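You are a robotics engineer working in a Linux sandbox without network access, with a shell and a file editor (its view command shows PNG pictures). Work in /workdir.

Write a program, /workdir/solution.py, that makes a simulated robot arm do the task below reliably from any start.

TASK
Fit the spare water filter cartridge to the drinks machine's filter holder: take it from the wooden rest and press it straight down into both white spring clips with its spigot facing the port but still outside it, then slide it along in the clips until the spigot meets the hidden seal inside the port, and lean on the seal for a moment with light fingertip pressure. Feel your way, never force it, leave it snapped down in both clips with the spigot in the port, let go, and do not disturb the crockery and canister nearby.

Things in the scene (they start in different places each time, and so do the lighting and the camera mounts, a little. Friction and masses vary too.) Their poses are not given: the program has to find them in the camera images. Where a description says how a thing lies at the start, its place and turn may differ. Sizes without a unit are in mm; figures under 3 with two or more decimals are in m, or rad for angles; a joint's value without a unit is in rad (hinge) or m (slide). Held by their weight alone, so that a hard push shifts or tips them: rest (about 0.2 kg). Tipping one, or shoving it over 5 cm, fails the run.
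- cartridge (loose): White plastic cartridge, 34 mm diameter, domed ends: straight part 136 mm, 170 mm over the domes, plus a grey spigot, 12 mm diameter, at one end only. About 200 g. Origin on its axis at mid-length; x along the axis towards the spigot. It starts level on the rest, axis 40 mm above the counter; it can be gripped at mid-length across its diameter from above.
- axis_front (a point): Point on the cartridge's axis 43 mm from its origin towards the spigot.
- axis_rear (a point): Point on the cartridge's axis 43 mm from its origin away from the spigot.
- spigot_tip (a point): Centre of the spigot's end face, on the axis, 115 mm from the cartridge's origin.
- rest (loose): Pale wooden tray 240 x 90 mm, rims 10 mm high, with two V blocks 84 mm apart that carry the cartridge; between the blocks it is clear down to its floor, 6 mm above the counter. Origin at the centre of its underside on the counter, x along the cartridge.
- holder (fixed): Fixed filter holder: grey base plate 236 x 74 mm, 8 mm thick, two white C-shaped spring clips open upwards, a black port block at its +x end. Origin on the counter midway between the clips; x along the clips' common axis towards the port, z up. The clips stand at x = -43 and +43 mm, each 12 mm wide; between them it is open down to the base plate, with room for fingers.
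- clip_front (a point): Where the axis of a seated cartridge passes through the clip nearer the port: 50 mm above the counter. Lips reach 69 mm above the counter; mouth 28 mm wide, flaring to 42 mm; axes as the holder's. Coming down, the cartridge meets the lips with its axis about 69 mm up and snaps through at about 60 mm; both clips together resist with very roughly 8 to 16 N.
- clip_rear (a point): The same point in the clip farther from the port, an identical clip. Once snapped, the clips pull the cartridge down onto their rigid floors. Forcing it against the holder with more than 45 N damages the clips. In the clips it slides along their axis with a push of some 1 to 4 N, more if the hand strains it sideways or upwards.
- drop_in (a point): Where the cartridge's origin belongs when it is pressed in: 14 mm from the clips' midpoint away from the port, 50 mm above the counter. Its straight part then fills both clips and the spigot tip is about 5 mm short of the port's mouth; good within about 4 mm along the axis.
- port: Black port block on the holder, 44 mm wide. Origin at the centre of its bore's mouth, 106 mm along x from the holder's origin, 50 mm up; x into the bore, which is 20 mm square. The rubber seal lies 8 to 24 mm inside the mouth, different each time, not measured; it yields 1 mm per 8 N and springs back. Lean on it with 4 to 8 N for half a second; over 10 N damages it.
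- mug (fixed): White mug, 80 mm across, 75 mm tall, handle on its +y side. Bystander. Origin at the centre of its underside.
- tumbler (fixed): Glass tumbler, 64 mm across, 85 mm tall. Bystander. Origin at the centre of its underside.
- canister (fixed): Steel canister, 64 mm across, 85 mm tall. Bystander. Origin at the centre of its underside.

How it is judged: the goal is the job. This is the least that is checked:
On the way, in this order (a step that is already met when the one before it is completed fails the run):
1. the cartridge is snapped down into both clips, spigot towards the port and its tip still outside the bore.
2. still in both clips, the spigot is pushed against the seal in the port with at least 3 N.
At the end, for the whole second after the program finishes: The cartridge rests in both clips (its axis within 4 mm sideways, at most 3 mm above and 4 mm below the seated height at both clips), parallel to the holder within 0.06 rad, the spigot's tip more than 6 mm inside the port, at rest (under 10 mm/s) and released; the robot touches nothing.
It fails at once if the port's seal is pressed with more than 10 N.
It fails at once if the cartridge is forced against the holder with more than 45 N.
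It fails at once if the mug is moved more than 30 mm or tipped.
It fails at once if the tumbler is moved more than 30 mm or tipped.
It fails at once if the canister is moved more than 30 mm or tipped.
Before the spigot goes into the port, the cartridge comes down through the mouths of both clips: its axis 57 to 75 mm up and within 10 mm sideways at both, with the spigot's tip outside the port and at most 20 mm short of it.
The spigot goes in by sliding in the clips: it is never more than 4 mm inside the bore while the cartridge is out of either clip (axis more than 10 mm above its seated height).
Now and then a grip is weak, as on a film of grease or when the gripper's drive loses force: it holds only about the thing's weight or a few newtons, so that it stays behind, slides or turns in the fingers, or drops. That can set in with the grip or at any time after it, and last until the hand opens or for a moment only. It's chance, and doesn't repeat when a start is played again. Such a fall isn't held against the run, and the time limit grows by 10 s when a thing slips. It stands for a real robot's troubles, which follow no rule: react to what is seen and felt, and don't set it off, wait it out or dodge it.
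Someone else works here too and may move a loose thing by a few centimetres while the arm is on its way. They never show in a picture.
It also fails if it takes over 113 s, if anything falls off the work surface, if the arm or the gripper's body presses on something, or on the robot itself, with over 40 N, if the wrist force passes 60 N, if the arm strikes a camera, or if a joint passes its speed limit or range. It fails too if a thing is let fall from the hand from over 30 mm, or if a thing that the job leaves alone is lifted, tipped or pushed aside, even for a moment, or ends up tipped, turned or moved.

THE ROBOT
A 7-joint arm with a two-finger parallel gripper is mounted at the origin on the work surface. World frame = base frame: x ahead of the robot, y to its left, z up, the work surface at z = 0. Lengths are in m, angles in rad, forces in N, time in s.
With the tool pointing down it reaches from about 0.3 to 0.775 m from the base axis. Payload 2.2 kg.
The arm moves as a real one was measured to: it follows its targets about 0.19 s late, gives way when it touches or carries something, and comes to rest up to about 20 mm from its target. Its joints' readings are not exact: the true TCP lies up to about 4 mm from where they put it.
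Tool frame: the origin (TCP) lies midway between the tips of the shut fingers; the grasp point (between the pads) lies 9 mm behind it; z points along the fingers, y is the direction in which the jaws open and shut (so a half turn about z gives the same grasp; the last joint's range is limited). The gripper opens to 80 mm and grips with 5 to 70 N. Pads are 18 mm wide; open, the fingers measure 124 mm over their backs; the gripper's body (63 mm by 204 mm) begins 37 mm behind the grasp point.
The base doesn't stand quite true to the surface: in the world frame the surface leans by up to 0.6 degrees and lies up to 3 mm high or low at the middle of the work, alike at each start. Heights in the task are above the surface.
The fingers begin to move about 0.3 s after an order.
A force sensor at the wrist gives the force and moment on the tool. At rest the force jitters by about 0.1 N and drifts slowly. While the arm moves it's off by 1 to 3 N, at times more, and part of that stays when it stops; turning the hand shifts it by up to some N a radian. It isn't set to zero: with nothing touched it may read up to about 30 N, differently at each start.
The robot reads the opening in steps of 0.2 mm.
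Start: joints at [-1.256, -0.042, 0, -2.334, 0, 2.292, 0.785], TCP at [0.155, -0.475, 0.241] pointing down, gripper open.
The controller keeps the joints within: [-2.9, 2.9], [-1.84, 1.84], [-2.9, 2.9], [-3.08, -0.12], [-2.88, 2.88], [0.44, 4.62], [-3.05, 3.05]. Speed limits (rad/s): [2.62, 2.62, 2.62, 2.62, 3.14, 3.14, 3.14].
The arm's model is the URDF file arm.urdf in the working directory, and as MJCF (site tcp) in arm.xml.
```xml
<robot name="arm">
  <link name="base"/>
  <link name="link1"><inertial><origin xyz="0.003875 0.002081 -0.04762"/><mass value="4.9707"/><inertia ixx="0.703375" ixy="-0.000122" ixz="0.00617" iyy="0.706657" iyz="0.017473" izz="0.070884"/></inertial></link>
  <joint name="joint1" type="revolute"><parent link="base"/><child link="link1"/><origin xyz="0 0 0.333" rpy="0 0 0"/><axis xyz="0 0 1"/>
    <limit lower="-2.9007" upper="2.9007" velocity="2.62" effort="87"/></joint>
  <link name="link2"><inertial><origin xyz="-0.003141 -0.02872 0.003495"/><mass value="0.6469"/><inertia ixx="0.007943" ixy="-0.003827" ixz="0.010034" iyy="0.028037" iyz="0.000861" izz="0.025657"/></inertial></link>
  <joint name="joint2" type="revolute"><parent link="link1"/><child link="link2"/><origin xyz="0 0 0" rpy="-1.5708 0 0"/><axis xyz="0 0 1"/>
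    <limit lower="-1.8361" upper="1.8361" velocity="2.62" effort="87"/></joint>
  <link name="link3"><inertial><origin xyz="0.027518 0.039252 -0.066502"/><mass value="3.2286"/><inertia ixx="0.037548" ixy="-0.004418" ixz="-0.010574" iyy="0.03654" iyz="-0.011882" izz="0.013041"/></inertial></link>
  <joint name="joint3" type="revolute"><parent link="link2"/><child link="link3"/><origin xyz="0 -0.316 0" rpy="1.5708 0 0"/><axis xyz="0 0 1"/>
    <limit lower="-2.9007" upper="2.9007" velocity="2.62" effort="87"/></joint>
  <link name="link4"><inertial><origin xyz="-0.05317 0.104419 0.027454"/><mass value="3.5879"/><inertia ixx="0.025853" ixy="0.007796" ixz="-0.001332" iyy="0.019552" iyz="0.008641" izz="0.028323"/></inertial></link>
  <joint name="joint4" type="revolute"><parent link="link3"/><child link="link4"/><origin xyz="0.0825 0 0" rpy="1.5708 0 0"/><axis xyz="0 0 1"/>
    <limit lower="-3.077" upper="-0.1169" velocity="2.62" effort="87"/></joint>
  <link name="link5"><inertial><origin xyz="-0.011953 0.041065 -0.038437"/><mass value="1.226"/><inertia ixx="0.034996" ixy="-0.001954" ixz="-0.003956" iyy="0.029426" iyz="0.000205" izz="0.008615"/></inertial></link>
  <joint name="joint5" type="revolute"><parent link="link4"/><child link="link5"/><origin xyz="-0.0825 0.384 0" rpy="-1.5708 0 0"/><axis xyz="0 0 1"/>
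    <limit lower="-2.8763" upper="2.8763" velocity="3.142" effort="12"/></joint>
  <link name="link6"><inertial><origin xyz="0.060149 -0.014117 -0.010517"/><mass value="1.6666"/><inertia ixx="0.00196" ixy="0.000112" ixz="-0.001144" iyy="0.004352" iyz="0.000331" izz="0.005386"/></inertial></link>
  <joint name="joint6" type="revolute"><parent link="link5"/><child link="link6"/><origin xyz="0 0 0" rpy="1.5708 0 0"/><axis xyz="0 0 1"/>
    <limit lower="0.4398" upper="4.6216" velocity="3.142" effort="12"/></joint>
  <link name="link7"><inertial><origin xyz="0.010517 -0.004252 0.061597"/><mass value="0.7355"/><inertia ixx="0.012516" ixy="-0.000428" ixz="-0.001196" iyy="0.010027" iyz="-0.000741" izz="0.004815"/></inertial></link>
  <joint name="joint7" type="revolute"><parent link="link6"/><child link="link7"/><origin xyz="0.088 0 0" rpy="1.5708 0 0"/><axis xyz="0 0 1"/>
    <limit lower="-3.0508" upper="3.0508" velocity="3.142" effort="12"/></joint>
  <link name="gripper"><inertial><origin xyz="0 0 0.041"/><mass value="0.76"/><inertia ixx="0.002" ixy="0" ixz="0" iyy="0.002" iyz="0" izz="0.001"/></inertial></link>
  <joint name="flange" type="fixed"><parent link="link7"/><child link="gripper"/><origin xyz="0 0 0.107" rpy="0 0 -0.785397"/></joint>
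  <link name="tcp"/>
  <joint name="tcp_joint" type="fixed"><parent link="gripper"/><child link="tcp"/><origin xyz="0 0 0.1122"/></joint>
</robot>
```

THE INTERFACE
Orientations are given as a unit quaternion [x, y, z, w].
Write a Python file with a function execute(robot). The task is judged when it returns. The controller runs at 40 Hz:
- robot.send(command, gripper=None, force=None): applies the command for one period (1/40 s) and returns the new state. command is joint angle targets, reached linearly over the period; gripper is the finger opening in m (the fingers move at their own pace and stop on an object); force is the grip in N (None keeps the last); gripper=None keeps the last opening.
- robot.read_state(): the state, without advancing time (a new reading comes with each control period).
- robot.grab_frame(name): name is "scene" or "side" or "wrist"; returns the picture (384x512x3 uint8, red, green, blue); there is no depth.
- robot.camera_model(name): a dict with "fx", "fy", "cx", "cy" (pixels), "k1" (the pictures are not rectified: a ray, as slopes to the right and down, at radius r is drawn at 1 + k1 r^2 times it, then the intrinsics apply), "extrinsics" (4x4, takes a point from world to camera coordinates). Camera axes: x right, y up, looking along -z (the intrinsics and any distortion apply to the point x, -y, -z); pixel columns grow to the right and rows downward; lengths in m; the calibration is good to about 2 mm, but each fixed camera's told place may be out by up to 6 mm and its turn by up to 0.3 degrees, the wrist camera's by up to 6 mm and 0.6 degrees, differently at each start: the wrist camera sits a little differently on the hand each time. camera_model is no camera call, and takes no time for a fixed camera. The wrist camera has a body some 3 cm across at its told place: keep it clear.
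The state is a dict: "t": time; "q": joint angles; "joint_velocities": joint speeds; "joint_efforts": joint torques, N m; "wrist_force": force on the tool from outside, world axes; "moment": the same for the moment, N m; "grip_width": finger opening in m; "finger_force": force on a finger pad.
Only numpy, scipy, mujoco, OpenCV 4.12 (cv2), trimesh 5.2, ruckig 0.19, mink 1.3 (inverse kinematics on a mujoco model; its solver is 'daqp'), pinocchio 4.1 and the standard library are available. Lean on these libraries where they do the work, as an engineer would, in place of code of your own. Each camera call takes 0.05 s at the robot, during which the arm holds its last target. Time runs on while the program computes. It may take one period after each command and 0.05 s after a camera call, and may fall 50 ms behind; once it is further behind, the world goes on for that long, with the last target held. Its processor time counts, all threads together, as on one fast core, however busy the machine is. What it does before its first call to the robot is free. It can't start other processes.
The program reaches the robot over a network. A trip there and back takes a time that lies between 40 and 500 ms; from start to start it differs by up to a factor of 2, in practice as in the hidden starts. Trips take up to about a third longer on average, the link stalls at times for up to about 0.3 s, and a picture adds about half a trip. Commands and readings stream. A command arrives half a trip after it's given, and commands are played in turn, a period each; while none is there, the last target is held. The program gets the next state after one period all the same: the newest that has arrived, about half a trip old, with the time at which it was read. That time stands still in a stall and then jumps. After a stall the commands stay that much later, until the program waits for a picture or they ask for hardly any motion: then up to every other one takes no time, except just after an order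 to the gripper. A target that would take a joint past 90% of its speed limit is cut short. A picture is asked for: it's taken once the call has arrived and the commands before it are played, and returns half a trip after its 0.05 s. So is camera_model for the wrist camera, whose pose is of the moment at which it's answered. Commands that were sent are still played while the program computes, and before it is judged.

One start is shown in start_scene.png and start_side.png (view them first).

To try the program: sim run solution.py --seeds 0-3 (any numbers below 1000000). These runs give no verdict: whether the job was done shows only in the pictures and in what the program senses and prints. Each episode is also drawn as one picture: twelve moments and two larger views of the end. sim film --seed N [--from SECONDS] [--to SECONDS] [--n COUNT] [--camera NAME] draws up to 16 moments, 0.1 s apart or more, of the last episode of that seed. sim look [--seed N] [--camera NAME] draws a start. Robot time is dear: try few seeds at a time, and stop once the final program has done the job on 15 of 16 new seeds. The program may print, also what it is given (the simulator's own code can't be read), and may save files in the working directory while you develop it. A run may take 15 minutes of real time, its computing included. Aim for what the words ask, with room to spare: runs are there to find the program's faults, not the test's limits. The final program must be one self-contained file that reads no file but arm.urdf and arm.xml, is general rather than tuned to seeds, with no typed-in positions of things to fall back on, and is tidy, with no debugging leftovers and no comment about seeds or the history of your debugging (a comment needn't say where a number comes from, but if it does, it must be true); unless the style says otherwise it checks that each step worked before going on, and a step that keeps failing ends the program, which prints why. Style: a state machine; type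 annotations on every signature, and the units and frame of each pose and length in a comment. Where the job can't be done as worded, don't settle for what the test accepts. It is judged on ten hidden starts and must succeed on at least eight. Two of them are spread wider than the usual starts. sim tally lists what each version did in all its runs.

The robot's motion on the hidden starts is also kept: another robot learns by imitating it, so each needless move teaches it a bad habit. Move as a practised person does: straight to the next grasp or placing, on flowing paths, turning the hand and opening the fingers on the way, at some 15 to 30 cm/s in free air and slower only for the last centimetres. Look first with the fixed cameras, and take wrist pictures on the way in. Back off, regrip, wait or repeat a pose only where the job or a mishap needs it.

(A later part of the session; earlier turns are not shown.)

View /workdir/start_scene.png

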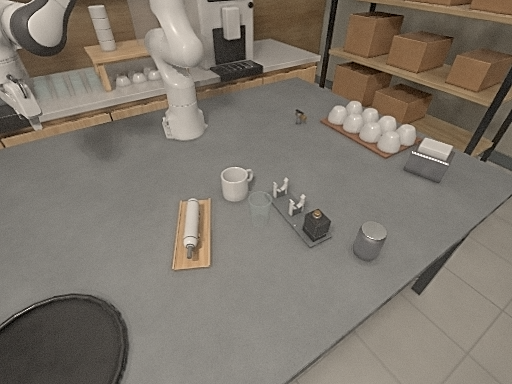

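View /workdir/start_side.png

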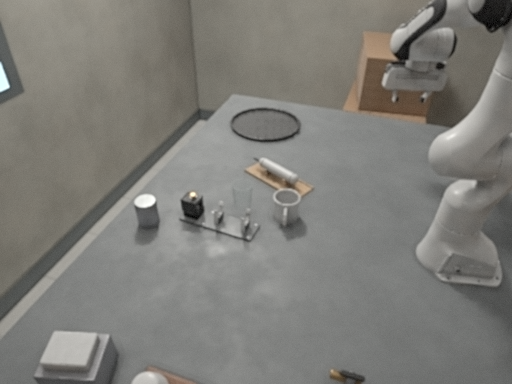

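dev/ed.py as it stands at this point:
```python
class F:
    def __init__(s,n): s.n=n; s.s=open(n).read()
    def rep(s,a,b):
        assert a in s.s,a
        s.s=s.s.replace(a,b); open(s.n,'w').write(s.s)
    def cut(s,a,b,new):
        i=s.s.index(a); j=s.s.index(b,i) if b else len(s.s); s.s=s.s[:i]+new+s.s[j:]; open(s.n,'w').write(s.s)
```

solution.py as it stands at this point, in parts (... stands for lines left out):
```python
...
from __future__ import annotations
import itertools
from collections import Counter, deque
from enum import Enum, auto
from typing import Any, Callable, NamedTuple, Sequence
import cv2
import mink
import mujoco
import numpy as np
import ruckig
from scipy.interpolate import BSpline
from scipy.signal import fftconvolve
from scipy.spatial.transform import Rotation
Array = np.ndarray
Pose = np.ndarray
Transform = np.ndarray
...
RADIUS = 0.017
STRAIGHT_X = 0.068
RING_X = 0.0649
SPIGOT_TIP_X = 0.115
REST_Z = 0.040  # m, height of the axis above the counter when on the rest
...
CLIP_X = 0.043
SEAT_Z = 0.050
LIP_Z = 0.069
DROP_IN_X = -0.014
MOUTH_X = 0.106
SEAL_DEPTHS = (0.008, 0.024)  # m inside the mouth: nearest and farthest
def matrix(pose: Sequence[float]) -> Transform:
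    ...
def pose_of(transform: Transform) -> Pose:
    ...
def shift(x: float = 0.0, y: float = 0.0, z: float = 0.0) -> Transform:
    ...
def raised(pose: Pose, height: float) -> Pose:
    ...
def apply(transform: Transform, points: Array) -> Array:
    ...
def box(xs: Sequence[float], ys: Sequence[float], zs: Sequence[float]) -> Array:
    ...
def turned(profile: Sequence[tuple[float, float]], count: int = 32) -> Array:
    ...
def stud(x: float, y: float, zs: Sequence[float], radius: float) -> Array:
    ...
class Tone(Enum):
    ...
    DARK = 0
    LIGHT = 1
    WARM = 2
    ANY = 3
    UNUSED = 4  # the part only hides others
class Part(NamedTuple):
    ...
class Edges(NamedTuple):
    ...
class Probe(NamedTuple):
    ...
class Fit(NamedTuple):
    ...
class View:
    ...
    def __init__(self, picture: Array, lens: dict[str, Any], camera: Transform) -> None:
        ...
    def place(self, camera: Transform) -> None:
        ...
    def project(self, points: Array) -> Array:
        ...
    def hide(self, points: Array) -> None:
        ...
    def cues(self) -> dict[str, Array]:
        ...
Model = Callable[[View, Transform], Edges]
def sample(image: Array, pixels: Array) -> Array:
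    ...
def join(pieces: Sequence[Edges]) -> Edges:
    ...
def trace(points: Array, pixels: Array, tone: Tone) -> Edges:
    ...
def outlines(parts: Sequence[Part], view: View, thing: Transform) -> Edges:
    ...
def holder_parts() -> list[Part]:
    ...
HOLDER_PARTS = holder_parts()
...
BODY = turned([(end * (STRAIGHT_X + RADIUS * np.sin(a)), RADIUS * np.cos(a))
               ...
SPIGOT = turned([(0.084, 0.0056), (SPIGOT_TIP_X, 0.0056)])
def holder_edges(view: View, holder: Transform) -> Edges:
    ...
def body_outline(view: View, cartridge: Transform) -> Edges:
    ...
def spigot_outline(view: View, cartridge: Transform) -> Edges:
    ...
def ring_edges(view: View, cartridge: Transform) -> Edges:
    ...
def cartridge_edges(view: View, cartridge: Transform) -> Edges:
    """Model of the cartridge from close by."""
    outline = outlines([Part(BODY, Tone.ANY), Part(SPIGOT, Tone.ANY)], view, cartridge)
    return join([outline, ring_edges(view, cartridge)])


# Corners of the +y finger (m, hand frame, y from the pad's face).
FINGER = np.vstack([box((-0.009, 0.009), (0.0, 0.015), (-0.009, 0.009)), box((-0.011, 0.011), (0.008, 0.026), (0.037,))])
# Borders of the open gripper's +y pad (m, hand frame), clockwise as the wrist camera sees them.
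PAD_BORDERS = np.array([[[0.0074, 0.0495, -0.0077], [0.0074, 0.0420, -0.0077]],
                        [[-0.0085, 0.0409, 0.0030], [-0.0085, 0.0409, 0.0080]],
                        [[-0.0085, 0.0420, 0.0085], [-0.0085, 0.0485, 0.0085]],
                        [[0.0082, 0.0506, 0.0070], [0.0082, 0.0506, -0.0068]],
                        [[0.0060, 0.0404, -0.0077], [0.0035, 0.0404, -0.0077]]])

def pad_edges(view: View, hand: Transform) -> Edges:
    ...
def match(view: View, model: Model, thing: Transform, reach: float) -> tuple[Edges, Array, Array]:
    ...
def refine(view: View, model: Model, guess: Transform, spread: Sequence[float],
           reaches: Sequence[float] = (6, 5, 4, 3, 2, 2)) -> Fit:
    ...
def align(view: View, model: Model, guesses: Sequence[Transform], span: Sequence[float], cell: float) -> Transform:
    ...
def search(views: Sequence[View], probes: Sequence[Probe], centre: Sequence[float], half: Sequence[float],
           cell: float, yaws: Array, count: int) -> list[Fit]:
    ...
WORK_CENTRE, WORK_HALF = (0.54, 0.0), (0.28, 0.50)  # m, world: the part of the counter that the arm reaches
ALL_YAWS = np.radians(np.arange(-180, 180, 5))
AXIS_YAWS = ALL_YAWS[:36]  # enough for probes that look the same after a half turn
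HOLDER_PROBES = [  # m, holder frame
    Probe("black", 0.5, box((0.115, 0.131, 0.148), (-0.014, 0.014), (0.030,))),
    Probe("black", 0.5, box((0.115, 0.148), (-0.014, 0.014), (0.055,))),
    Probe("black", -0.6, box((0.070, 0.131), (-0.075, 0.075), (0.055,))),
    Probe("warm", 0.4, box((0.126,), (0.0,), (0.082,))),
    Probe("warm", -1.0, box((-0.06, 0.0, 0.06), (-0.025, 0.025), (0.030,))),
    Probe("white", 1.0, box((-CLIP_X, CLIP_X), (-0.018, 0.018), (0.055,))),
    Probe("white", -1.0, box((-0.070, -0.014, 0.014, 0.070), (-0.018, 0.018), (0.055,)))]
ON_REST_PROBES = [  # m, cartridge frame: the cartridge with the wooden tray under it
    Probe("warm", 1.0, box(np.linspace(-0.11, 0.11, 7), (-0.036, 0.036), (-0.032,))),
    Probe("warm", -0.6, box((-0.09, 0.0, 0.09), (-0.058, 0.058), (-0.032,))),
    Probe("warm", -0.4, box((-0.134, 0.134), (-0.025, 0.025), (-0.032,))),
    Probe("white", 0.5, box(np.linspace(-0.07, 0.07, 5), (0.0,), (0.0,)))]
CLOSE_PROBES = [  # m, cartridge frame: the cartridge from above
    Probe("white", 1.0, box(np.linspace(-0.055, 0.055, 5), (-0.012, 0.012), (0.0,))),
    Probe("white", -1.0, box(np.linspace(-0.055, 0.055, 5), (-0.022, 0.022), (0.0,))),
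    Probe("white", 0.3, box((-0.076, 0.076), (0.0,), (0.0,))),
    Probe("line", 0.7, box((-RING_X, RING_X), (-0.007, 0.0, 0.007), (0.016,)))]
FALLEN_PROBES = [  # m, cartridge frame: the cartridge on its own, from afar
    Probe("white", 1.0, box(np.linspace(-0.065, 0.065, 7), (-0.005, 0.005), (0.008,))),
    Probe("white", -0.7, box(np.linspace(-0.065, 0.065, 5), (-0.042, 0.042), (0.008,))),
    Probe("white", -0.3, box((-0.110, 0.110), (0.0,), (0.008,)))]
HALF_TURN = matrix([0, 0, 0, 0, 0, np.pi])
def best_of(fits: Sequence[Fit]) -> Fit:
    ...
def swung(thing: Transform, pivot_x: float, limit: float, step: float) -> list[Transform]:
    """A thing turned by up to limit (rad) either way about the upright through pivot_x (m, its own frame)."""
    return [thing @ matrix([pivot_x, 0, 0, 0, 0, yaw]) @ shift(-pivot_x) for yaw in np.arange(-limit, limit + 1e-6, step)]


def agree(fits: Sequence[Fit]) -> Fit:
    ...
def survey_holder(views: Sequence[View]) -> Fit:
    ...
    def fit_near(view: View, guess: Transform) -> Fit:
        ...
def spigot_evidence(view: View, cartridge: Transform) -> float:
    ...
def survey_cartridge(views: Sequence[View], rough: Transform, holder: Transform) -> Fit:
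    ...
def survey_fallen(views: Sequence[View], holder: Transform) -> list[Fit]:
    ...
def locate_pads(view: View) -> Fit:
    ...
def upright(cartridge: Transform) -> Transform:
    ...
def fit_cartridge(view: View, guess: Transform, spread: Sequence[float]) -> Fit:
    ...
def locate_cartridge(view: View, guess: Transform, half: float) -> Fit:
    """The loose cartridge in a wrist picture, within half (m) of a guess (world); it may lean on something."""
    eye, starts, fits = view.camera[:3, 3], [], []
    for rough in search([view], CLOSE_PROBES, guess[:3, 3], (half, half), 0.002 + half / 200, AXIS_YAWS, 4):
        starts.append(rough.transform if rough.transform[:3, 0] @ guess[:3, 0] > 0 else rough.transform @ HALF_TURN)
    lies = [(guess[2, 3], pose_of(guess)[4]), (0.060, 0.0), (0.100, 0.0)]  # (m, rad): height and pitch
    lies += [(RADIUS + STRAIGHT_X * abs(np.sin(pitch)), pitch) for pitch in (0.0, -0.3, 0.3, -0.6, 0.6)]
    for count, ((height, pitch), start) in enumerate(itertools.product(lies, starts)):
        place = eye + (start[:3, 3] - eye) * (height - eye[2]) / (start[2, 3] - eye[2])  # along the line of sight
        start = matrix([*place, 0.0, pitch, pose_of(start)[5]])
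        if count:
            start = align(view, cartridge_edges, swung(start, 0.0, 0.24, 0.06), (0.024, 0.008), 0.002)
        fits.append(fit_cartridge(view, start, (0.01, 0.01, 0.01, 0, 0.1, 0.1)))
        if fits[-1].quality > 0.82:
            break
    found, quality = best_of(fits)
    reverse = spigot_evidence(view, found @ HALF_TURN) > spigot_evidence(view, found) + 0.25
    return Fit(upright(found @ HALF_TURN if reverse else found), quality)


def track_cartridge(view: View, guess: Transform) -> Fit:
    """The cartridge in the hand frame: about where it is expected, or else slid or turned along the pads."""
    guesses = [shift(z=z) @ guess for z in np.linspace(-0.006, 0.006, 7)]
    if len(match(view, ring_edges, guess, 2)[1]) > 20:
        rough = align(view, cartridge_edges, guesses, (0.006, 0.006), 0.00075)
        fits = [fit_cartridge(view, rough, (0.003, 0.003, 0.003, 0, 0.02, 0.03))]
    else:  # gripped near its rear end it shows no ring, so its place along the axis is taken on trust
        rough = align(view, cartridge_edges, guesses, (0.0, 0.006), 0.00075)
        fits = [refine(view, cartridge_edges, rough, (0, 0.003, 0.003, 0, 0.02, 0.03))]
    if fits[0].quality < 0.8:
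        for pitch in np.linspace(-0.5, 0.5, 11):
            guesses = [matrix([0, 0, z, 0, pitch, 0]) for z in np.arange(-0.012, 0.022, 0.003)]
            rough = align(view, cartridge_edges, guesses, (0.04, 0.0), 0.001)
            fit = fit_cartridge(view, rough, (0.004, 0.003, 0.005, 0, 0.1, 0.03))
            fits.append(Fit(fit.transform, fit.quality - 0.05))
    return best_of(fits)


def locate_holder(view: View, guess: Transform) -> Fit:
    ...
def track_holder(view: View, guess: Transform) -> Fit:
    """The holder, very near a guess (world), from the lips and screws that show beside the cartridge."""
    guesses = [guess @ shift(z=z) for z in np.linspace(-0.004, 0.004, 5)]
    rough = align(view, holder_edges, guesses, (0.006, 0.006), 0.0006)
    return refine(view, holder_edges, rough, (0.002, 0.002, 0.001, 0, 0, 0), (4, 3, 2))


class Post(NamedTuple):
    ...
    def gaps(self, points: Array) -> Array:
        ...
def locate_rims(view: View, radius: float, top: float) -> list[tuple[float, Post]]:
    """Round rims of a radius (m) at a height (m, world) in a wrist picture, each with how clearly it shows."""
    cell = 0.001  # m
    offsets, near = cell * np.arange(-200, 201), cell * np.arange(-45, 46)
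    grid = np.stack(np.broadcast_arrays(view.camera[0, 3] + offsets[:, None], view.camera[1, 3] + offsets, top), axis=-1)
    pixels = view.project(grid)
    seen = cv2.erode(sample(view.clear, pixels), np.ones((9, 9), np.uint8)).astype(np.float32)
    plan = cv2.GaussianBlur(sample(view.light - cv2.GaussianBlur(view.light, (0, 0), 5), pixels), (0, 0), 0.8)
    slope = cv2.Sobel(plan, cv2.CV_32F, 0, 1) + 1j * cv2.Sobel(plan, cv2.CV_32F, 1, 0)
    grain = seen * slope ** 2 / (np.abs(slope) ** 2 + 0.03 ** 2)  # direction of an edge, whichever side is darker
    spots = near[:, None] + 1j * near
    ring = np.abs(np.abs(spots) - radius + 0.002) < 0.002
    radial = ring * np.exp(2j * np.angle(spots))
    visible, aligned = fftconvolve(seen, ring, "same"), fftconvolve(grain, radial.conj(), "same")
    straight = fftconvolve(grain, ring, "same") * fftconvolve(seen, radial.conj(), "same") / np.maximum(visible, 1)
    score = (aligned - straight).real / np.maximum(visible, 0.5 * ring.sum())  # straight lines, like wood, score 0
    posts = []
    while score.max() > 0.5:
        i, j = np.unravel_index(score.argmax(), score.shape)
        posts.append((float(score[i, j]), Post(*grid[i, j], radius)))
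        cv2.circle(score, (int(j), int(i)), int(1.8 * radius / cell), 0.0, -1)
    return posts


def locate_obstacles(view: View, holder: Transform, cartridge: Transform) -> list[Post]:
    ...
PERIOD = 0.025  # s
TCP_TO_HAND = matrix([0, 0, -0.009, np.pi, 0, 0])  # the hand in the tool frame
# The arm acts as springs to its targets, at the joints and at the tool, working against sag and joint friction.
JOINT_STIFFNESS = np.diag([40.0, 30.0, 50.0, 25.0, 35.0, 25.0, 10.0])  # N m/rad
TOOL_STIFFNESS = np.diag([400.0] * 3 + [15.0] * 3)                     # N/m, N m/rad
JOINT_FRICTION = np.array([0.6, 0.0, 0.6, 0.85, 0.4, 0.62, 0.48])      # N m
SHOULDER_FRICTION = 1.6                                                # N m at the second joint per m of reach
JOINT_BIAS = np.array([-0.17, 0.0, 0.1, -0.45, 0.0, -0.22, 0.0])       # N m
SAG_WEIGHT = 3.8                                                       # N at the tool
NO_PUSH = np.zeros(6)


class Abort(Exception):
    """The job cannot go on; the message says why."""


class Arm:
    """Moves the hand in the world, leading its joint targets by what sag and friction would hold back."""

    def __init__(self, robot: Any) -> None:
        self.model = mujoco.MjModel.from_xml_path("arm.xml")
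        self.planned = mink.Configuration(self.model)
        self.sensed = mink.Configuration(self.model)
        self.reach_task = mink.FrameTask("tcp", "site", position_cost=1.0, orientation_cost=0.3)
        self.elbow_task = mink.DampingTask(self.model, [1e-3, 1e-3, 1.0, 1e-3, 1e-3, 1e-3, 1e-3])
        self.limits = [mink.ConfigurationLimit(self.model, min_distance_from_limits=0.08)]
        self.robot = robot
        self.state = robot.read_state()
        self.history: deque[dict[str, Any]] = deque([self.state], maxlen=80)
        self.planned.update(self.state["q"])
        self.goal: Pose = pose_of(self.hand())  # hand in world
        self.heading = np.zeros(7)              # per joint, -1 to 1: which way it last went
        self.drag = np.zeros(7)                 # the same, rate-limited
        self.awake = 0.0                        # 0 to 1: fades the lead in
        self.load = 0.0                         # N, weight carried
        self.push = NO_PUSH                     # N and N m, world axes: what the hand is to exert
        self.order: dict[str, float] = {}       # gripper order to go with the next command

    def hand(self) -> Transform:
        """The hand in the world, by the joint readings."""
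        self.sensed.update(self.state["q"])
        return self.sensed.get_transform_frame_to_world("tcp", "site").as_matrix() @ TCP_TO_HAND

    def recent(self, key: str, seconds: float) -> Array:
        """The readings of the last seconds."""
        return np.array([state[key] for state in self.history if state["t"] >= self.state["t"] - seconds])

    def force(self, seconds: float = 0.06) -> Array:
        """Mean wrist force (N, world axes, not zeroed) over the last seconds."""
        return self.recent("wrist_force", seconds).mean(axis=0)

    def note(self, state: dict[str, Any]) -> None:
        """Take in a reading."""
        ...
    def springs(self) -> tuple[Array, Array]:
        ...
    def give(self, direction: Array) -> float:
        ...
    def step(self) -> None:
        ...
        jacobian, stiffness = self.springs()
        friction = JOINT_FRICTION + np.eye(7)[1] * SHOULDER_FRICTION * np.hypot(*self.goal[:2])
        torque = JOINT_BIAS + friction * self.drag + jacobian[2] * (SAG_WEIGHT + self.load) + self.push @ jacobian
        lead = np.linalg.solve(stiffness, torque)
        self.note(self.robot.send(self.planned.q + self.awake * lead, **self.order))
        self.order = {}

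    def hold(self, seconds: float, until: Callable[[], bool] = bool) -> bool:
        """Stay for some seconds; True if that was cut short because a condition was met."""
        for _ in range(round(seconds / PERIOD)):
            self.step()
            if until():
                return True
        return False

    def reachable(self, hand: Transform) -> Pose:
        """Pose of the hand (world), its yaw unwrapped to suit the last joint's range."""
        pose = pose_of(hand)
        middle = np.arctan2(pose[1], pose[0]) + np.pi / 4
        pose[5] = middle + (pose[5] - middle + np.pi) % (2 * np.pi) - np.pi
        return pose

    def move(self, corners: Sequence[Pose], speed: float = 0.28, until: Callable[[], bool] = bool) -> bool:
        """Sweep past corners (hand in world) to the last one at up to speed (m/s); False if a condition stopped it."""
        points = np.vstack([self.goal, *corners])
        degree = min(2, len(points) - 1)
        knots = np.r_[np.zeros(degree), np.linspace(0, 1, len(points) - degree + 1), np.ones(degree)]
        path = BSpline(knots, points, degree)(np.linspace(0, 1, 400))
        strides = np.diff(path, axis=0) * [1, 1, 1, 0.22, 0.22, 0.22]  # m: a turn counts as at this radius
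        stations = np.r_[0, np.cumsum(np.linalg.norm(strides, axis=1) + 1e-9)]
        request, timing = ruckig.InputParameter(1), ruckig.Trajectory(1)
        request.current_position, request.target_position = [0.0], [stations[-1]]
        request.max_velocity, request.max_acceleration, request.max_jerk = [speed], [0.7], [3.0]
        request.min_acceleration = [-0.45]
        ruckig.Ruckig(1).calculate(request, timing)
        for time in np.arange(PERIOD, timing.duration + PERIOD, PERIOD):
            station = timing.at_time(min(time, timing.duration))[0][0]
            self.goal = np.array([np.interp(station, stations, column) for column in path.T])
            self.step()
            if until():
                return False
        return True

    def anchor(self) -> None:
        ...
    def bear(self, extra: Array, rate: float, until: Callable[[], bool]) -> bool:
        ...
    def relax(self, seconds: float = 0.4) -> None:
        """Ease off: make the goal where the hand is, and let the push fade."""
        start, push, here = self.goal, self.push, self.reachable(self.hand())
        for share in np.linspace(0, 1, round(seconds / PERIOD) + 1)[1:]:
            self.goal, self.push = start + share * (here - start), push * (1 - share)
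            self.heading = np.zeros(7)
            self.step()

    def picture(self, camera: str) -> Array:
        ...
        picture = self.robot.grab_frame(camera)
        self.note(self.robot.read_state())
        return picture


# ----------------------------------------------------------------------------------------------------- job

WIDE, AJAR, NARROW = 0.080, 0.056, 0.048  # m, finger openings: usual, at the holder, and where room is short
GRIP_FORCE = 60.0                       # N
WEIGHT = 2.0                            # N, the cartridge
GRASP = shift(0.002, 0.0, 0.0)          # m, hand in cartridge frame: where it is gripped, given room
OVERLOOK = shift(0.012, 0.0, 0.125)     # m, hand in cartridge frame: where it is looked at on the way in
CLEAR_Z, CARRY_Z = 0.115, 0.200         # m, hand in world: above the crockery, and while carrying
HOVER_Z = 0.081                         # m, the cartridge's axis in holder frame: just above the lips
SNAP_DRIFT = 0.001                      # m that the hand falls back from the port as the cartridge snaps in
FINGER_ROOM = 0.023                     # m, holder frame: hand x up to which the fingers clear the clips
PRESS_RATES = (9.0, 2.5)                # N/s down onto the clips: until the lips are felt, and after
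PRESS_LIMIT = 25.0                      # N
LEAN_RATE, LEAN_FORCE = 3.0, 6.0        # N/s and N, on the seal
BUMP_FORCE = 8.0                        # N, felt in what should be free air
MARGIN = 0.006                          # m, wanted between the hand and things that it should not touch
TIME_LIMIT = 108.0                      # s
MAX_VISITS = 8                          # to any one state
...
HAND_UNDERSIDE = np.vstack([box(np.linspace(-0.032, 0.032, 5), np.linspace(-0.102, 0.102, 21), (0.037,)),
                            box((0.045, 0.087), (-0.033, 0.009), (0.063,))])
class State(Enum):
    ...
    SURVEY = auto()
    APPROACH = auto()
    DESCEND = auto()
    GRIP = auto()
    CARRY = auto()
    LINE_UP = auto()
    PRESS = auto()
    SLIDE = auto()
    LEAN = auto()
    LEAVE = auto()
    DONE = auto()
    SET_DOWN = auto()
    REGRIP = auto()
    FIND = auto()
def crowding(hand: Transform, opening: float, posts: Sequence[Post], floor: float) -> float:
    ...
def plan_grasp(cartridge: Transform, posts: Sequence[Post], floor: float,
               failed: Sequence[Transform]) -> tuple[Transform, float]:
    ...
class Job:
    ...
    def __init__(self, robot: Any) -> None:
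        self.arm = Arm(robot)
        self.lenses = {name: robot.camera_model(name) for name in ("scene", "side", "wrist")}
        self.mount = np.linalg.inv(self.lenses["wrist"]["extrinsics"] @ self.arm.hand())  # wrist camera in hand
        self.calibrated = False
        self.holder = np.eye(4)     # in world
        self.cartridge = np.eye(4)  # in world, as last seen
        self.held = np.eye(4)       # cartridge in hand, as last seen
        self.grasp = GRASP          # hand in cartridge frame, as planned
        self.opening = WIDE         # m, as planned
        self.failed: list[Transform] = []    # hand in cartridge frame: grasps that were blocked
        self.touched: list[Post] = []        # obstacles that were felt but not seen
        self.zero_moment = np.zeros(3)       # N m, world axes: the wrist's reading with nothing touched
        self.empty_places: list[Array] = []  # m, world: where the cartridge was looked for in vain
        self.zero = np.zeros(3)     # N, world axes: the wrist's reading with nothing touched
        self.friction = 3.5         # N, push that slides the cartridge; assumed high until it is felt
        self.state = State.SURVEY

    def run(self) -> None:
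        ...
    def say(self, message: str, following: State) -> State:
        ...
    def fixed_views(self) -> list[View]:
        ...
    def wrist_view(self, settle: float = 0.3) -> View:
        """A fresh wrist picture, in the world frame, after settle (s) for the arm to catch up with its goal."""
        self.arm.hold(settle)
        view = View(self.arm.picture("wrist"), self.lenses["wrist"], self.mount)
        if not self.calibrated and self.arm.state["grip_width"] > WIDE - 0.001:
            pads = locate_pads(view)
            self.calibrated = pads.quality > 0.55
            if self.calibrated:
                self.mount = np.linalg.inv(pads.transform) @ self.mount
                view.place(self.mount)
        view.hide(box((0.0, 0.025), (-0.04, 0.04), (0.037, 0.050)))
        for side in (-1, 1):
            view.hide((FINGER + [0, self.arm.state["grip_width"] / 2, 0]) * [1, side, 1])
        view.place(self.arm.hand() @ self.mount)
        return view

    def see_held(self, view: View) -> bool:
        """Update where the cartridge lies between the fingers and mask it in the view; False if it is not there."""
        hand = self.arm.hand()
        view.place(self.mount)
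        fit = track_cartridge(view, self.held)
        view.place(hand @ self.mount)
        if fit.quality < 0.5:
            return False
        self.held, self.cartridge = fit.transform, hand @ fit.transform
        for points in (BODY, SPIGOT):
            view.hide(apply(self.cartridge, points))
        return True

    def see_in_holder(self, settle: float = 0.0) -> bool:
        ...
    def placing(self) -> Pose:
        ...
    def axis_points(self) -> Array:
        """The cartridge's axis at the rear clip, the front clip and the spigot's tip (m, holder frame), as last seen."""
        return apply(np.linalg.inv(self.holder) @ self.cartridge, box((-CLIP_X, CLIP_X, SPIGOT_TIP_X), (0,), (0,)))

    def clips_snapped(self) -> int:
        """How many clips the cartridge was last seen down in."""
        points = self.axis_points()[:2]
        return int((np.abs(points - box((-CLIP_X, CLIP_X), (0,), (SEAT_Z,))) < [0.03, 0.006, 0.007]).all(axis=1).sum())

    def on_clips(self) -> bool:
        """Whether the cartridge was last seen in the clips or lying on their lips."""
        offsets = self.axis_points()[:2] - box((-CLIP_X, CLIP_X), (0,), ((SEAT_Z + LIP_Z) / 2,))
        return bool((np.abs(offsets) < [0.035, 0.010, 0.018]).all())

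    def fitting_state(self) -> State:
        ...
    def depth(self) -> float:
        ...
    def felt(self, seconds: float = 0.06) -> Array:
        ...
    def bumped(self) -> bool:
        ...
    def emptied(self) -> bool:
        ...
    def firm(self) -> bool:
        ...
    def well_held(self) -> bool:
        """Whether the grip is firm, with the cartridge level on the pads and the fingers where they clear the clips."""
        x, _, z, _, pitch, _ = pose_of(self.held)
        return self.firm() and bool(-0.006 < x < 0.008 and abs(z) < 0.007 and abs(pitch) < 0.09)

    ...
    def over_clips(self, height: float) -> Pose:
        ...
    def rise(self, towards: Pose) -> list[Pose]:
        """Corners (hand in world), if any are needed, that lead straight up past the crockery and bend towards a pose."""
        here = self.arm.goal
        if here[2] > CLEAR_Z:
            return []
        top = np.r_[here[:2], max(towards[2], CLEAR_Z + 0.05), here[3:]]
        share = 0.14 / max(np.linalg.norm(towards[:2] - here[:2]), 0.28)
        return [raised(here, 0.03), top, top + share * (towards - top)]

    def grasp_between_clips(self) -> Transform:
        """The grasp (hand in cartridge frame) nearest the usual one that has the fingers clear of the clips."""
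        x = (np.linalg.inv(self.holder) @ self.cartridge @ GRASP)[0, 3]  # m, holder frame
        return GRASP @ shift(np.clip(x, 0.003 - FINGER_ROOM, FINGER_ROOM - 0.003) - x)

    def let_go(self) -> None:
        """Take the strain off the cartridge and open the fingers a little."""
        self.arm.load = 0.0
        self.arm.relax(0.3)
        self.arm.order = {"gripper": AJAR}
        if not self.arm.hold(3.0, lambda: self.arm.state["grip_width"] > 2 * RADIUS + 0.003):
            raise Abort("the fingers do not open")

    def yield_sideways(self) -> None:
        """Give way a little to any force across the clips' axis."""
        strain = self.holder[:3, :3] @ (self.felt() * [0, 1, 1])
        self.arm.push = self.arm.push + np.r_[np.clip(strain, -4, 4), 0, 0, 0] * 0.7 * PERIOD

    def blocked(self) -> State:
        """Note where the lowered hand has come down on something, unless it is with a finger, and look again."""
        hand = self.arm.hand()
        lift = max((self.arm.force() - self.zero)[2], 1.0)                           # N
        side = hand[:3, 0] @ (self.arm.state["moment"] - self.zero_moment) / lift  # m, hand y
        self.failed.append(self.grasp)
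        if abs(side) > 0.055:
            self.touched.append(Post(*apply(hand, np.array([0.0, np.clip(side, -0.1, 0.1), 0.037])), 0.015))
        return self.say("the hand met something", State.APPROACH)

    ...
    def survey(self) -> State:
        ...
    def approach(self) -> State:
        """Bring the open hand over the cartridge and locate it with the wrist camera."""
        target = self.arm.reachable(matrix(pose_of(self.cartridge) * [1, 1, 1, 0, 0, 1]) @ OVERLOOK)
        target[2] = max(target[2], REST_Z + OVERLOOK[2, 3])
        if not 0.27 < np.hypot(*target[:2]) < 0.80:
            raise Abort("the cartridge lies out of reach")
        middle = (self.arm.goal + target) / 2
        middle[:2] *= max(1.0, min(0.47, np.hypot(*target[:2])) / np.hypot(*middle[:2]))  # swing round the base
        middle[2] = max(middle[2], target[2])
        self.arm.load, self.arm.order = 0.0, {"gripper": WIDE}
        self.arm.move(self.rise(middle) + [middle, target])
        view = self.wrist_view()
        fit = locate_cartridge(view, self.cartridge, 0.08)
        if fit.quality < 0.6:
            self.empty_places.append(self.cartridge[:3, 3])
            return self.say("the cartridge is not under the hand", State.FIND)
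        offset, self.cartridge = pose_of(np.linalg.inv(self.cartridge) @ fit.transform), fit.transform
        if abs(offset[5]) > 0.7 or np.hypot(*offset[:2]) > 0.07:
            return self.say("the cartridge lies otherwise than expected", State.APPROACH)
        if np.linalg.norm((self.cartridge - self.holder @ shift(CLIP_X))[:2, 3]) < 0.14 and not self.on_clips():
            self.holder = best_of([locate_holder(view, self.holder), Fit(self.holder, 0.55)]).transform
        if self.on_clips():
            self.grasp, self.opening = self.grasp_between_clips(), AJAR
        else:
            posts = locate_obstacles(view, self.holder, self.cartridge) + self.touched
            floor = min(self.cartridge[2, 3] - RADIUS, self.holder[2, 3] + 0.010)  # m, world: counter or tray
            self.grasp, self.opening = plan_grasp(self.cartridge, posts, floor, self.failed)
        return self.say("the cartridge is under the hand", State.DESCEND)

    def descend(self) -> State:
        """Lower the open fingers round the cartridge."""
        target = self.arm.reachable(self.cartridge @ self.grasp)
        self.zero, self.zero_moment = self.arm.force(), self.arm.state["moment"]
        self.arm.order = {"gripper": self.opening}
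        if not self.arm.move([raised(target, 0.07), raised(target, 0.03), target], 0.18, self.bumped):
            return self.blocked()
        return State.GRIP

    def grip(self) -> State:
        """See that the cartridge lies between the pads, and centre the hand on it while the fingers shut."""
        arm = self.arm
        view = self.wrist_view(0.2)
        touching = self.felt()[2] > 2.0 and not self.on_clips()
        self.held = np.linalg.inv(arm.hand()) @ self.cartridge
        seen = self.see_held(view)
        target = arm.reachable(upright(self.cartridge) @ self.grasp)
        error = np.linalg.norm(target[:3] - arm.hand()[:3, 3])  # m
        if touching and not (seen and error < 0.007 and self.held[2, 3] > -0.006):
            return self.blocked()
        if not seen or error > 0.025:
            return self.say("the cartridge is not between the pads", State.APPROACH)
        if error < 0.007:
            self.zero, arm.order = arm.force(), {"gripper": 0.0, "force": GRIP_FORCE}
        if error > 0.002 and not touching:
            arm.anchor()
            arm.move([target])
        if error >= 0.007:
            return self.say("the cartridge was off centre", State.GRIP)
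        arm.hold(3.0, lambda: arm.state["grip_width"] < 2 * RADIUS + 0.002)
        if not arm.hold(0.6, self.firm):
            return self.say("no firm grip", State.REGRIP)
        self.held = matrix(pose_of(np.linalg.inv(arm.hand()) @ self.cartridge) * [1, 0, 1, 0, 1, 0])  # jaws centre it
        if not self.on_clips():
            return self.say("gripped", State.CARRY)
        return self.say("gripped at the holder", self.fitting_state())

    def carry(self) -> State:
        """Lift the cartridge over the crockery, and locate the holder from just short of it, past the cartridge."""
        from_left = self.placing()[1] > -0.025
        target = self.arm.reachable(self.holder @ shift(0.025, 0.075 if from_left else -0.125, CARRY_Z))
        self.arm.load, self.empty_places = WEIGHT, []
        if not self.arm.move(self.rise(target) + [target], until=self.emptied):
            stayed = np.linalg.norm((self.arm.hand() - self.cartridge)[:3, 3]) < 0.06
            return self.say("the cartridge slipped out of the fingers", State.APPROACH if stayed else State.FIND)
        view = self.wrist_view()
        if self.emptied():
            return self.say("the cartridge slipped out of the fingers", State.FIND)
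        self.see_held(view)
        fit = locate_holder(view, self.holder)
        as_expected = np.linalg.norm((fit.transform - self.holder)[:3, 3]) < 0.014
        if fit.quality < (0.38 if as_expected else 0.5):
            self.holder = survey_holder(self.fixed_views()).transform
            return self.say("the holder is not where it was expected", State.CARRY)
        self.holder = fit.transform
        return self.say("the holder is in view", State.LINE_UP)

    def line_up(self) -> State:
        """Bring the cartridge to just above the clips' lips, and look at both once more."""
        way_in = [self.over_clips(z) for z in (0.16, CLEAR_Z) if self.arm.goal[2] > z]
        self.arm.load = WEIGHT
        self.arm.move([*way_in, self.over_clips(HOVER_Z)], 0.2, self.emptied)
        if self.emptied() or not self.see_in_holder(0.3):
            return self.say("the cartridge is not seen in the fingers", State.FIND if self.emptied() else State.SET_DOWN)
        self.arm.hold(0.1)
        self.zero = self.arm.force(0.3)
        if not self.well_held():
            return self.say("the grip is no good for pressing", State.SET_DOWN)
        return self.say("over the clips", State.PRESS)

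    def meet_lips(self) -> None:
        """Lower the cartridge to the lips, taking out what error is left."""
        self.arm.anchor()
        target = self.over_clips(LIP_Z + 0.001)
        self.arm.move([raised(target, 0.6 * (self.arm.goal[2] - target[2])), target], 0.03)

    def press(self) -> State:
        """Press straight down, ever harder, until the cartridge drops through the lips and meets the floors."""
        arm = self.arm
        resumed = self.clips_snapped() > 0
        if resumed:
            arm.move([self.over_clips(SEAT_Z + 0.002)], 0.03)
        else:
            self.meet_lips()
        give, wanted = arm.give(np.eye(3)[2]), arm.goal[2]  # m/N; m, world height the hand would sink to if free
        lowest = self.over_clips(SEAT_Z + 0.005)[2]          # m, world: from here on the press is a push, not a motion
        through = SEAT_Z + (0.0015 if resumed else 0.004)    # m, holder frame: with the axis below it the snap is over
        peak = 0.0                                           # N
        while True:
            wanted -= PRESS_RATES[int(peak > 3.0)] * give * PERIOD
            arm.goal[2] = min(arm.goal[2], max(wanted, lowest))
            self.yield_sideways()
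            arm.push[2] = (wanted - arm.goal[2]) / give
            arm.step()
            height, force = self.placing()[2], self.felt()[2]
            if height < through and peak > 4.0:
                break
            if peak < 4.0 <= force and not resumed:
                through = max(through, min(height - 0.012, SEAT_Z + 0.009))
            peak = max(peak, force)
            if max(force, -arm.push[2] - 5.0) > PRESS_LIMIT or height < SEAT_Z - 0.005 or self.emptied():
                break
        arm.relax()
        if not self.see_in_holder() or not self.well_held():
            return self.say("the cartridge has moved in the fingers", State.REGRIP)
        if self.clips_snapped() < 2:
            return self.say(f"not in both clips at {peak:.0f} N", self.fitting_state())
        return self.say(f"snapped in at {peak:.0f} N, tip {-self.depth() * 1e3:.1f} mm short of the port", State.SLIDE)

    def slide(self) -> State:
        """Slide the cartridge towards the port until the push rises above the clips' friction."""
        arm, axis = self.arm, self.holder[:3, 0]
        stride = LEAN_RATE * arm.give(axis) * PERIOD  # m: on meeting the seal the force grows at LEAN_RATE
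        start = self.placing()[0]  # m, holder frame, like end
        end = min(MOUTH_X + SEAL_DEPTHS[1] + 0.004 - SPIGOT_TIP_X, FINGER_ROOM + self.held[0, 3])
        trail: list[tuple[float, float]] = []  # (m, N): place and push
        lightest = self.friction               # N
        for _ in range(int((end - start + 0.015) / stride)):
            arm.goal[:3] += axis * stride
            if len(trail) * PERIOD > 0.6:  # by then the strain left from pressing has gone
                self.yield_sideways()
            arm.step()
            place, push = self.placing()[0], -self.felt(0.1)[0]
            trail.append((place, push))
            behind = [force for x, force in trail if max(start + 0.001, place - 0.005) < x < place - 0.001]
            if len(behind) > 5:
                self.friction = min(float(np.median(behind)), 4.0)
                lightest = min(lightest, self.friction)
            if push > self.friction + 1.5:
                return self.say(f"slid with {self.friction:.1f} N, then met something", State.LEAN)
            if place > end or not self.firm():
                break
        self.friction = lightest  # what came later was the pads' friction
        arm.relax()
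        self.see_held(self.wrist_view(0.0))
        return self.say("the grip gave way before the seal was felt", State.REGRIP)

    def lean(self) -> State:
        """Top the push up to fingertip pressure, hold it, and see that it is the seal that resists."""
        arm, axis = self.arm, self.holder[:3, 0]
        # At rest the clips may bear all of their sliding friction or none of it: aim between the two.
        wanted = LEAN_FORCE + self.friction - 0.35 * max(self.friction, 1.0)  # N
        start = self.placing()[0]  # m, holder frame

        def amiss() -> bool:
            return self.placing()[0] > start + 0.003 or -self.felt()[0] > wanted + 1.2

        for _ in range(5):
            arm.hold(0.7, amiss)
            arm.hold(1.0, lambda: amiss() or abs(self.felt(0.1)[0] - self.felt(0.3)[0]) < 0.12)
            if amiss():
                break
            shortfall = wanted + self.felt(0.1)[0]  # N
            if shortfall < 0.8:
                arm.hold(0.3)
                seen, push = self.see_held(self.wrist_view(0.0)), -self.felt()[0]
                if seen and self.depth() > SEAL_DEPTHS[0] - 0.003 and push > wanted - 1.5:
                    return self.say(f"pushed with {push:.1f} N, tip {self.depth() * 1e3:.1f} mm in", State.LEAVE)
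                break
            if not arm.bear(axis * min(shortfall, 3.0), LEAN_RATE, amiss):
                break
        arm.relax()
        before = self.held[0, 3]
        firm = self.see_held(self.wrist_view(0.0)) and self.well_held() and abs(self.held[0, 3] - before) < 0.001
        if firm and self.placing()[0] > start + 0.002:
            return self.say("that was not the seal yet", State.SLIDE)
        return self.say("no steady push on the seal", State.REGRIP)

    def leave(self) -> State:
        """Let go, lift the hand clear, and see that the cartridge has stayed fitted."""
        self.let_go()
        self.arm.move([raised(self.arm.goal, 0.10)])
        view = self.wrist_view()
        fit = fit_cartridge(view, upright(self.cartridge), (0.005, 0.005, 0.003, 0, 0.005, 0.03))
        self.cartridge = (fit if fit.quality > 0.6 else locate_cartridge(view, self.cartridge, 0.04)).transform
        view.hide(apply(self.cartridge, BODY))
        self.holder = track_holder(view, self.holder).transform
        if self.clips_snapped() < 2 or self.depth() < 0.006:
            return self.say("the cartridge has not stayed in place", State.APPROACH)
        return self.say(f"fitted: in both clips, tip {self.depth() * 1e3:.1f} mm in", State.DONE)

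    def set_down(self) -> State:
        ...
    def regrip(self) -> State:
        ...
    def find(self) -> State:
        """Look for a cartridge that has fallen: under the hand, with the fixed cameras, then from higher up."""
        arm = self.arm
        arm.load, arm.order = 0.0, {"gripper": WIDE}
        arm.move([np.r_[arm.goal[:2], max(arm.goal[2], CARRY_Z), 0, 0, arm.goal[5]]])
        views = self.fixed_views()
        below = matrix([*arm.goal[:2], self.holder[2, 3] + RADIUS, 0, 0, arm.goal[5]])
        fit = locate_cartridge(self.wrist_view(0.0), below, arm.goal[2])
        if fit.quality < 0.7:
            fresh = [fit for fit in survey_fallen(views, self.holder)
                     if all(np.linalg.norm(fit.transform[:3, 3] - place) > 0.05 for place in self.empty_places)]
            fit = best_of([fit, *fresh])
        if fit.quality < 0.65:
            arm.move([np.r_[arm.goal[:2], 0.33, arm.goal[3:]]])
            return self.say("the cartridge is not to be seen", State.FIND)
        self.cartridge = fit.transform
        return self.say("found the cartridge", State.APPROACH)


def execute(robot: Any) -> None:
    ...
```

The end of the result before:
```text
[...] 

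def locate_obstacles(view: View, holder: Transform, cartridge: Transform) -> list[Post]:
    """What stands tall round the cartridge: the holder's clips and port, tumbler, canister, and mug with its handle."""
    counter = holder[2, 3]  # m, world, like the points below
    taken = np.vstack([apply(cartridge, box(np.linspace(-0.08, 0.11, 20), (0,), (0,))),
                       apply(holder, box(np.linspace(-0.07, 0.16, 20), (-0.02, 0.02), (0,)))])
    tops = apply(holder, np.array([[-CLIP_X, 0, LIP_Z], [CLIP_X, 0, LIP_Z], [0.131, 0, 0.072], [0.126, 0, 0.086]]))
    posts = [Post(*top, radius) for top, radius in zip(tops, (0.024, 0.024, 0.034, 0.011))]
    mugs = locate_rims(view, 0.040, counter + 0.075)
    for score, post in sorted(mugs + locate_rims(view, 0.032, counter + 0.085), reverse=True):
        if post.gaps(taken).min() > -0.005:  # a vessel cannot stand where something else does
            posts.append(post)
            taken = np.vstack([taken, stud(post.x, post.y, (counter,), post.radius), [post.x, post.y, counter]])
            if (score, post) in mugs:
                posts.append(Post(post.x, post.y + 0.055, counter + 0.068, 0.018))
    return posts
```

```bash
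cd /workdir/dev; cp ../solution.py /workdir/dev/solution_before_tidy.py; cat > /tmp/e.py <<'EOF'
from ed import F
f=F('part1.py')
f.rep('''FINGER = np.vstack([box((-0.009, 0.009), (0.0, 0.015), (-0.009, 0.009)), box((-0.011, 0.011), (0.008, 0.026), (0.037,))])''',
'''FINGER = np.vstack([box((-0.009, 0.009), (0.0, 0.015), (-0.009, 0.009)),
                    box((-0.011, 0.011), (0.008, 0.026), (0.037,))])''')
f.rep('''    return [thing @ matrix([pivot_x, 0, 0, 0, 0, yaw]) @ shift(-pivot_x) for yaw in np.arange(-limit, limit + 1e-6, step)]''',
'''    yaws = np.arange(-limit, limit + 1e-6, step)
    return [thing @ matrix([pivot_x, 0, 0, 0, 0, yaw]) @ shift(-pivot_x) for yaw in yaws]''')
f.rep('''    grid = np.stack(np.broadcast_arrays(view.camera[0, 3] + offsets[:, None], view.camera[1, 3] + offsets, top), axis=-1)
''','''    x, y = view.camera[:2, 3]  # m, world, like the grid
    grid = np.stack(np.broadcast_arrays(x + offsets[:, None], y + offsets, top), axis=-1)
''')
f.rep('''    cell = 0.001  # m
''','''    cell = 0.001  # m, like the offsets
''')
f.rep('''    eye, starts, fits = view.camera[:3, 3], [], []
''','''    eye = view.camera[:3, 3]  # m, world
    starts, fits = [], []     # cartridge in world
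''')
f.rep('''    guesses = [shift(z=z) @ guess for z in np.linspace(-0.006, 0.006, 7)]
''','''    guesses = [shift(z=z) @ guess for z in np.linspace(-0.006, 0.006, 7)]  # m, cartridge in hand
''')
f.rep('''    guesses = [guess @ shift(z=z) for z in np.linspace(-0.004, 0.004, 5)]
''','''    guesses = [guess @ shift(z=z) for z in np.linspace(-0.004, 0.004, 5)]  # m, holder in world
''')

f=F('part2.py')
f.rep('NO_PUSH = np.zeros(6)\n','')
f.rep('self.push = NO_PUSH                     #','self.push = np.zeros(6)                 #')
f.rep('''class Arm:
''','''def never() -> bool:
    """The condition for a wait or a move that nothing cuts short."""
    return False


class Arm:
''')
f.rep('Callable[[], bool] = bool','Callable[[], bool] = never')
f.cut('    def recent(','    def force(','')
f.rep('''        return self.recent("wrist_force", seconds).mean(axis=0)
''','''        since = self.state["t"] - seconds
        return np.mean([state["wrist_force"] for state in self.history if state["t"] >= since], axis=0)
''')
f.rep('''        points = np.vstack([self.goal, *corners])
''','''        points = np.vstack([self.goal, *corners])  # hand in world, like the path
''')
f.rep('''        start, push, here = self.goal, self.push, self.reachable(self.hand())
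''','''        start, here = self.goal, self.reachable(self.hand())  # hand in world
        push = self.push
''')

f=F('part3.py')
f.cut('WIDE, AJAR, NARROW =','GRIP_FORCE = 60','''WIDE = 0.080                            # m, usual finger opening
AJAR = 0.056                            # m, finger opening at the holder
NARROW = 0.048                          # m, finger opening where room is short
''')
f.cut('        self.mount = np.linalg.inv(self.lenses','        self.state = State.SURVEY','''        self.mount = np.linalg.inv(self.lenses["wrist"]["extrinsics"] @ self.arm.hand())  # wrist camera in hand
        self.calibrated = False              # whether the mount has been corrected from a picture of the pads
        self.holder = np.eye(4)              # in world
        self.cartridge = np.eye(4)           # in world, as last seen
        self.held = np.eye(4)                # cartridge in hand, as last seen
        self.grasp = GRASP                   # hand in cartridge frame, as planned
        self.opening = WIDE                  # m, as planned
        self.failed: list[Transform] = []    # hand in cartridge frame: grasps that were blocked where it lies now
        self.touched: list[Post] = []        # obstacles that were felt but not seen
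        self.empty_places: list[Array] = []  # m, world: where the cartridge was looked for in vain
        self.zero = np.zeros(3)              # N, world axes: the wrist's reading with nothing touched
        self.zero_moment = np.zeros(3)       # N m, world axes: the same
        self.friction = 3.5                  # N, push that slides the cartridge; assumed high until it is felt
''')
f.rep('''"""The cartridge's axis at the rear clip, the front clip and the spigot's tip (m, holder frame), as last seen."""''',
 '''"""The cartridge's axis at its rear, its front and the spigot's tip (m, holder frame), as last seen."""''')
f.rep('''"""Corners (hand in world), if any are needed, that lead straight up past the crockery and bend towards a pose."""
        here = self.arm.goal
''','''"""Corners (hand in world), if needed, that lead straight up past the crockery and bend towards a pose."""
        here = self.arm.goal  # hand in world, like top
''')
f.rep('''        hand = self.arm.hand()
        view.place(self.mount)''','''        hand = self.arm.hand()  # in world
        view.place(self.mount)''')
f.rep('''        view.hide(box((0.0, 0.025), (-0.04, 0.04), (0.037, 0.050)))
''','''        view.hide(box((0.0, 0.025), (-0.04, 0.04), (0.037, 0.050)))  # m, hand frame: the gripper's body
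''')
f.rep('''        points = self.axis_points()[:2]
        return int((np.abs(points - box((-CLIP_X, CLIP_X), (0,), (SEAT_Z,))) < [0.03, 0.006, 0.007]).all(axis=1).sum())''',
'''        offsets = self.axis_points()[:2] - box((-CLIP_X, CLIP_X), (0,), (SEAT_Z,))  # m, holder axes
        return int((np.abs(offsets) < [0.03, 0.006, 0.007]).all(axis=1).sum())''')
f.rep('''((SEAT_Z + LIP_Z) / 2,))
''','''((SEAT_Z + LIP_Z) / 2,))  # m, holder axes
''')
f.rep('''pose_of(self.held)
''','''pose_of(self.held)  # m and rad, cartridge in hand
''')
old=f.s[f.s.index('    def meet_lips('):f.s.index('    def press(')]
f.rep(old,'')
f.rep('    def let_go(',old.replace('LIP_Z + 0.001)\n','LIP_Z + 0.001)  # hand in world\n')+'    def let_go(')
f.rep('''        strain = self.holder[:3, :3] @ (self.felt() * [0, 1, 1])
''','''        strain = self.holder[:3, :3] @ (self.felt() * [0, 1, 1])  # N, world axes
''')
f.rep('''        hand = self.arm.hand()
        lift = max((self.arm.force() - self.zero)[2], 1.0)                           # N
''','''        hand = self.arm.hand()                                                     # in world
        lift = max((self.arm.force() - self.zero)[2], 1.0)                         # N
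''')
f.rep('''        target = self.arm.reachable(matrix(pose_of(self.cartridge) * [1, 1, 1, 0, 0, 1]) @ OVERLOOK)
''','''        target = self.arm.reachable(matrix(pose_of(self.cartridge) * [1, 1, 1, 0, 0, 1]) @ OVERLOOK)  # hand in world
''')
f.rep('''        middle = (self.arm.goal + target) / 2
''','''        middle = (self.arm.goal + target) / 2  # hand in world
''')
f.rep('''        offset, self.cartridge = pose_of(np.linalg.inv(self.cartridge) @ fit.transform), fit.transform
''','''        offset = pose_of(np.linalg.inv(self.cartridge) @ fit.transform)  # cartridge in the frame it was expected in
        self.cartridge = fit.transform
''')
f.rep('''        target = self.arm.reachable(self.cartridge @ self.grasp)
''','''        target = self.arm.reachable(self.cartridge @ self.grasp)  # hand in world
''')
f.rep('''        target = arm.reachable(upright(self.cartridge) @ self.grasp)
        error = np.linalg.norm(target[:3] - arm.hand()[:3, 3])  # m
''','''        target = arm.reachable(upright(self.cartridge) @ self.grasp)  # hand in world
        error = np.linalg.norm(target[:3] - arm.hand()[:3, 3])        # m
''')
f.rep('''        from_left = self.placing()[1] > -0.025
        target = self.arm.reachable(self.holder @ shift(0.025, 0.075 if from_left else -0.125, CARRY_Z))
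''','''        aside = 0.075 if self.placing()[1] > -0.025 else -0.125                  # m, holder y, on the near side
        target = self.arm.reachable(self.holder @ shift(0.025, aside, CARRY_Z))  # hand in world
''')
f.rep('''        view = self.wrist_view()
        if self.emptied():
            return self.say("the cartridge slipped out of the fingers", State.FIND)
''','''        view = self.wrist_view()
        if self.emptied():
            return self.say("the cartridge slipped out of the fingers", State.FIND)
''')
f.rep('''if self.arm.goal[2] > z]
''','''if self.arm.goal[2] > z]  # hand in world
''')
f.rep('''            return self.say("the cartridge is not seen in the fingers", State.FIND if self.emptied() else State.SET_DOWN)''',
'''            return self.say("no cartridge is seen in the fingers", State.FIND if self.emptied() else State.SET_DOWN)''')
f.cut('        give, wanted = arm.give','        while True:','''        give = arm.give(np.eye(3)[2])                      # m/N
        wanted = arm.goal[2]                               # m, world: height the hand would sink to if free
        lowest = self.over_clips(SEAT_Z + 0.005)[2]        # m, world: from here on the press is a push, not a motion
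        through = SEAT_Z + (0.0015 if resumed else 0.004)  # m, holder frame: with the axis below it the snap is over
        peak = 0.0                                         # N
''')
f.rep('''            height, force = self.placing()[2], self.felt()[2]
''','''            height, force = self.placing()[2], self.felt()[2]  # m and N, holder frame
''')
f.rep('''        start = self.placing()[0]  # m, holder frame, like end
''','''        start = self.placing()[0]                     # m, the cartridge's x in holder frame, like end and place
''')
f.rep('''        start = self.placing()[0]  # m, holder frame

''','''        start = self.placing()[0]                                             # m, holder frame

''')
f.rep('''                arm.hold(0.3)
                seen, push''','''                if arm.hold(0.3, amiss):
                    break
                seen, push''')
f.rep('''        before = self.held[0, 3]
''','''        before = self.held[0, 3]  # m, hand frame
''')
f.rep('''        self.cartridge = (fit if fit.quality > 0.6 else locate_cartridge(view, self.cartridge, 0.04)).transform
''','''        if fit.quality < 0.6:
            fit = locate_cartridge(view, self.cartridge, 0.04)
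        if fit.quality < 0.5:
            raise Abort("the cartridge was let go, but cannot be made out in the holder")
        self.cartridge = fit.transform
''')
f.rep('''        below = matrix([*arm.goal[:2], self.holder[2, 3] + RADIUS, 0, 0, arm.goal[5]])
''','''        below = matrix([*arm.goal[:2], self.holder[2, 3] + RADIUS, 0, 0, arm.goal[5]])  # cartridge in world
''')
f.rep('''            fresh = [fit for fit in survey_fallen(views, self.holder)
                     if all(np.linalg.norm(fit.transform[:3, 3] - place) > 0.05 for place in self.empty_places)]''',
'''            fresh = [other for other in survey_fallen(views, self.holder)
                     if all(np.linalg.norm(other.transform[:3, 3] - place) > 0.05 for place in self.empty_places)]''')
f.rep('''        self.cartridge = fit.transform
        return self.say("found the cartridge", State.APPROACH)''','''        self.cartridge, self.failed = fit.transform, []
        return self.say("found the cartridge", State.APPROACH)''')
EOF
python /tmp/e.py 2>&1 || PYTHONPATH=. python /tmp/e.py; cd ..; cat dev/part1.py dev/part2.py dev/part3.py > solution.py; awk 'length>120{print FILENAME":"NR": "length}' solution.py; grep -n "print(" solution.py; python -m pyflakes solution.py 2>&1 | head; python -c "import solution"; wc -l solution.py; sed -n 330,348p solution.py
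```

```text
Traceback (most recent call last):
  File "/tmp/e.py", line 1, in <module>
    from ed import F
ModuleNotFoundError: No module named 'ed'
859:        print(f"{self.arm.state['t']:5.1f} s  {self.state.name}: {message}")
1269:        print(f"Stopped: {reason}")
1269 solution.py
def align(view: View, model: Model, guesses: Sequence[Transform], span: Sequence[float], cell: float) -> Transform:
    """The guess that covers the most edges once moved by up to span (m, its own x and y) in steps of cell (m)."""
    moves = box(*(np.arange(-half, half + 1e-6, cell) for half in span), (0.0,)).astype(np.float32)
    blur = 0.5 * cell * view.lens["fx"] / np.linalg.norm(guesses[0][:3, 3] - view.camera[:3, 3])  # px
    light = cv2.GaussianBlur(view.light, (0, 0), blur)
    across, down = (cv2.Sobel(light, cv2.CV_32F, *order, scale=0.125) * view.clear for order in ((1, 0), (0, 1)))
    middle = guesses[len(guesses) // 2]
    edges = model(view, middle)
    stride = 1 + len(edges.points) // 300
    points, normals, tones = (column[edges.tones != Tone.WARM.value][::stride] for column in edges)
    normals = (normals * np.where(tones == Tone.LIGHT.value, -1, 1)[:, None]).astype(np.float32)
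    pixels = view.project(apply(middle, points))
    slopes = np.float32([view.project(apply(middle, points + nudge)) - pixels for nudge in 1e-3 * np.eye(3)]) / 1e-3
    shifts = np.tensordot(moves, slopes, 1)  # px
    fits = []
    for guess in guesses:
        scan = view.project(apply(guess, points)).astype(np.float32) + shifts
        steps = np.tanh((sample(across, scan) * normals[:, 0] + sample(down, scan) * normals[:, 1]) / 0.05)
        scores = np.where(tones == Tone.ANY.value, np.abs(steps), steps).mean(axis=1)
```

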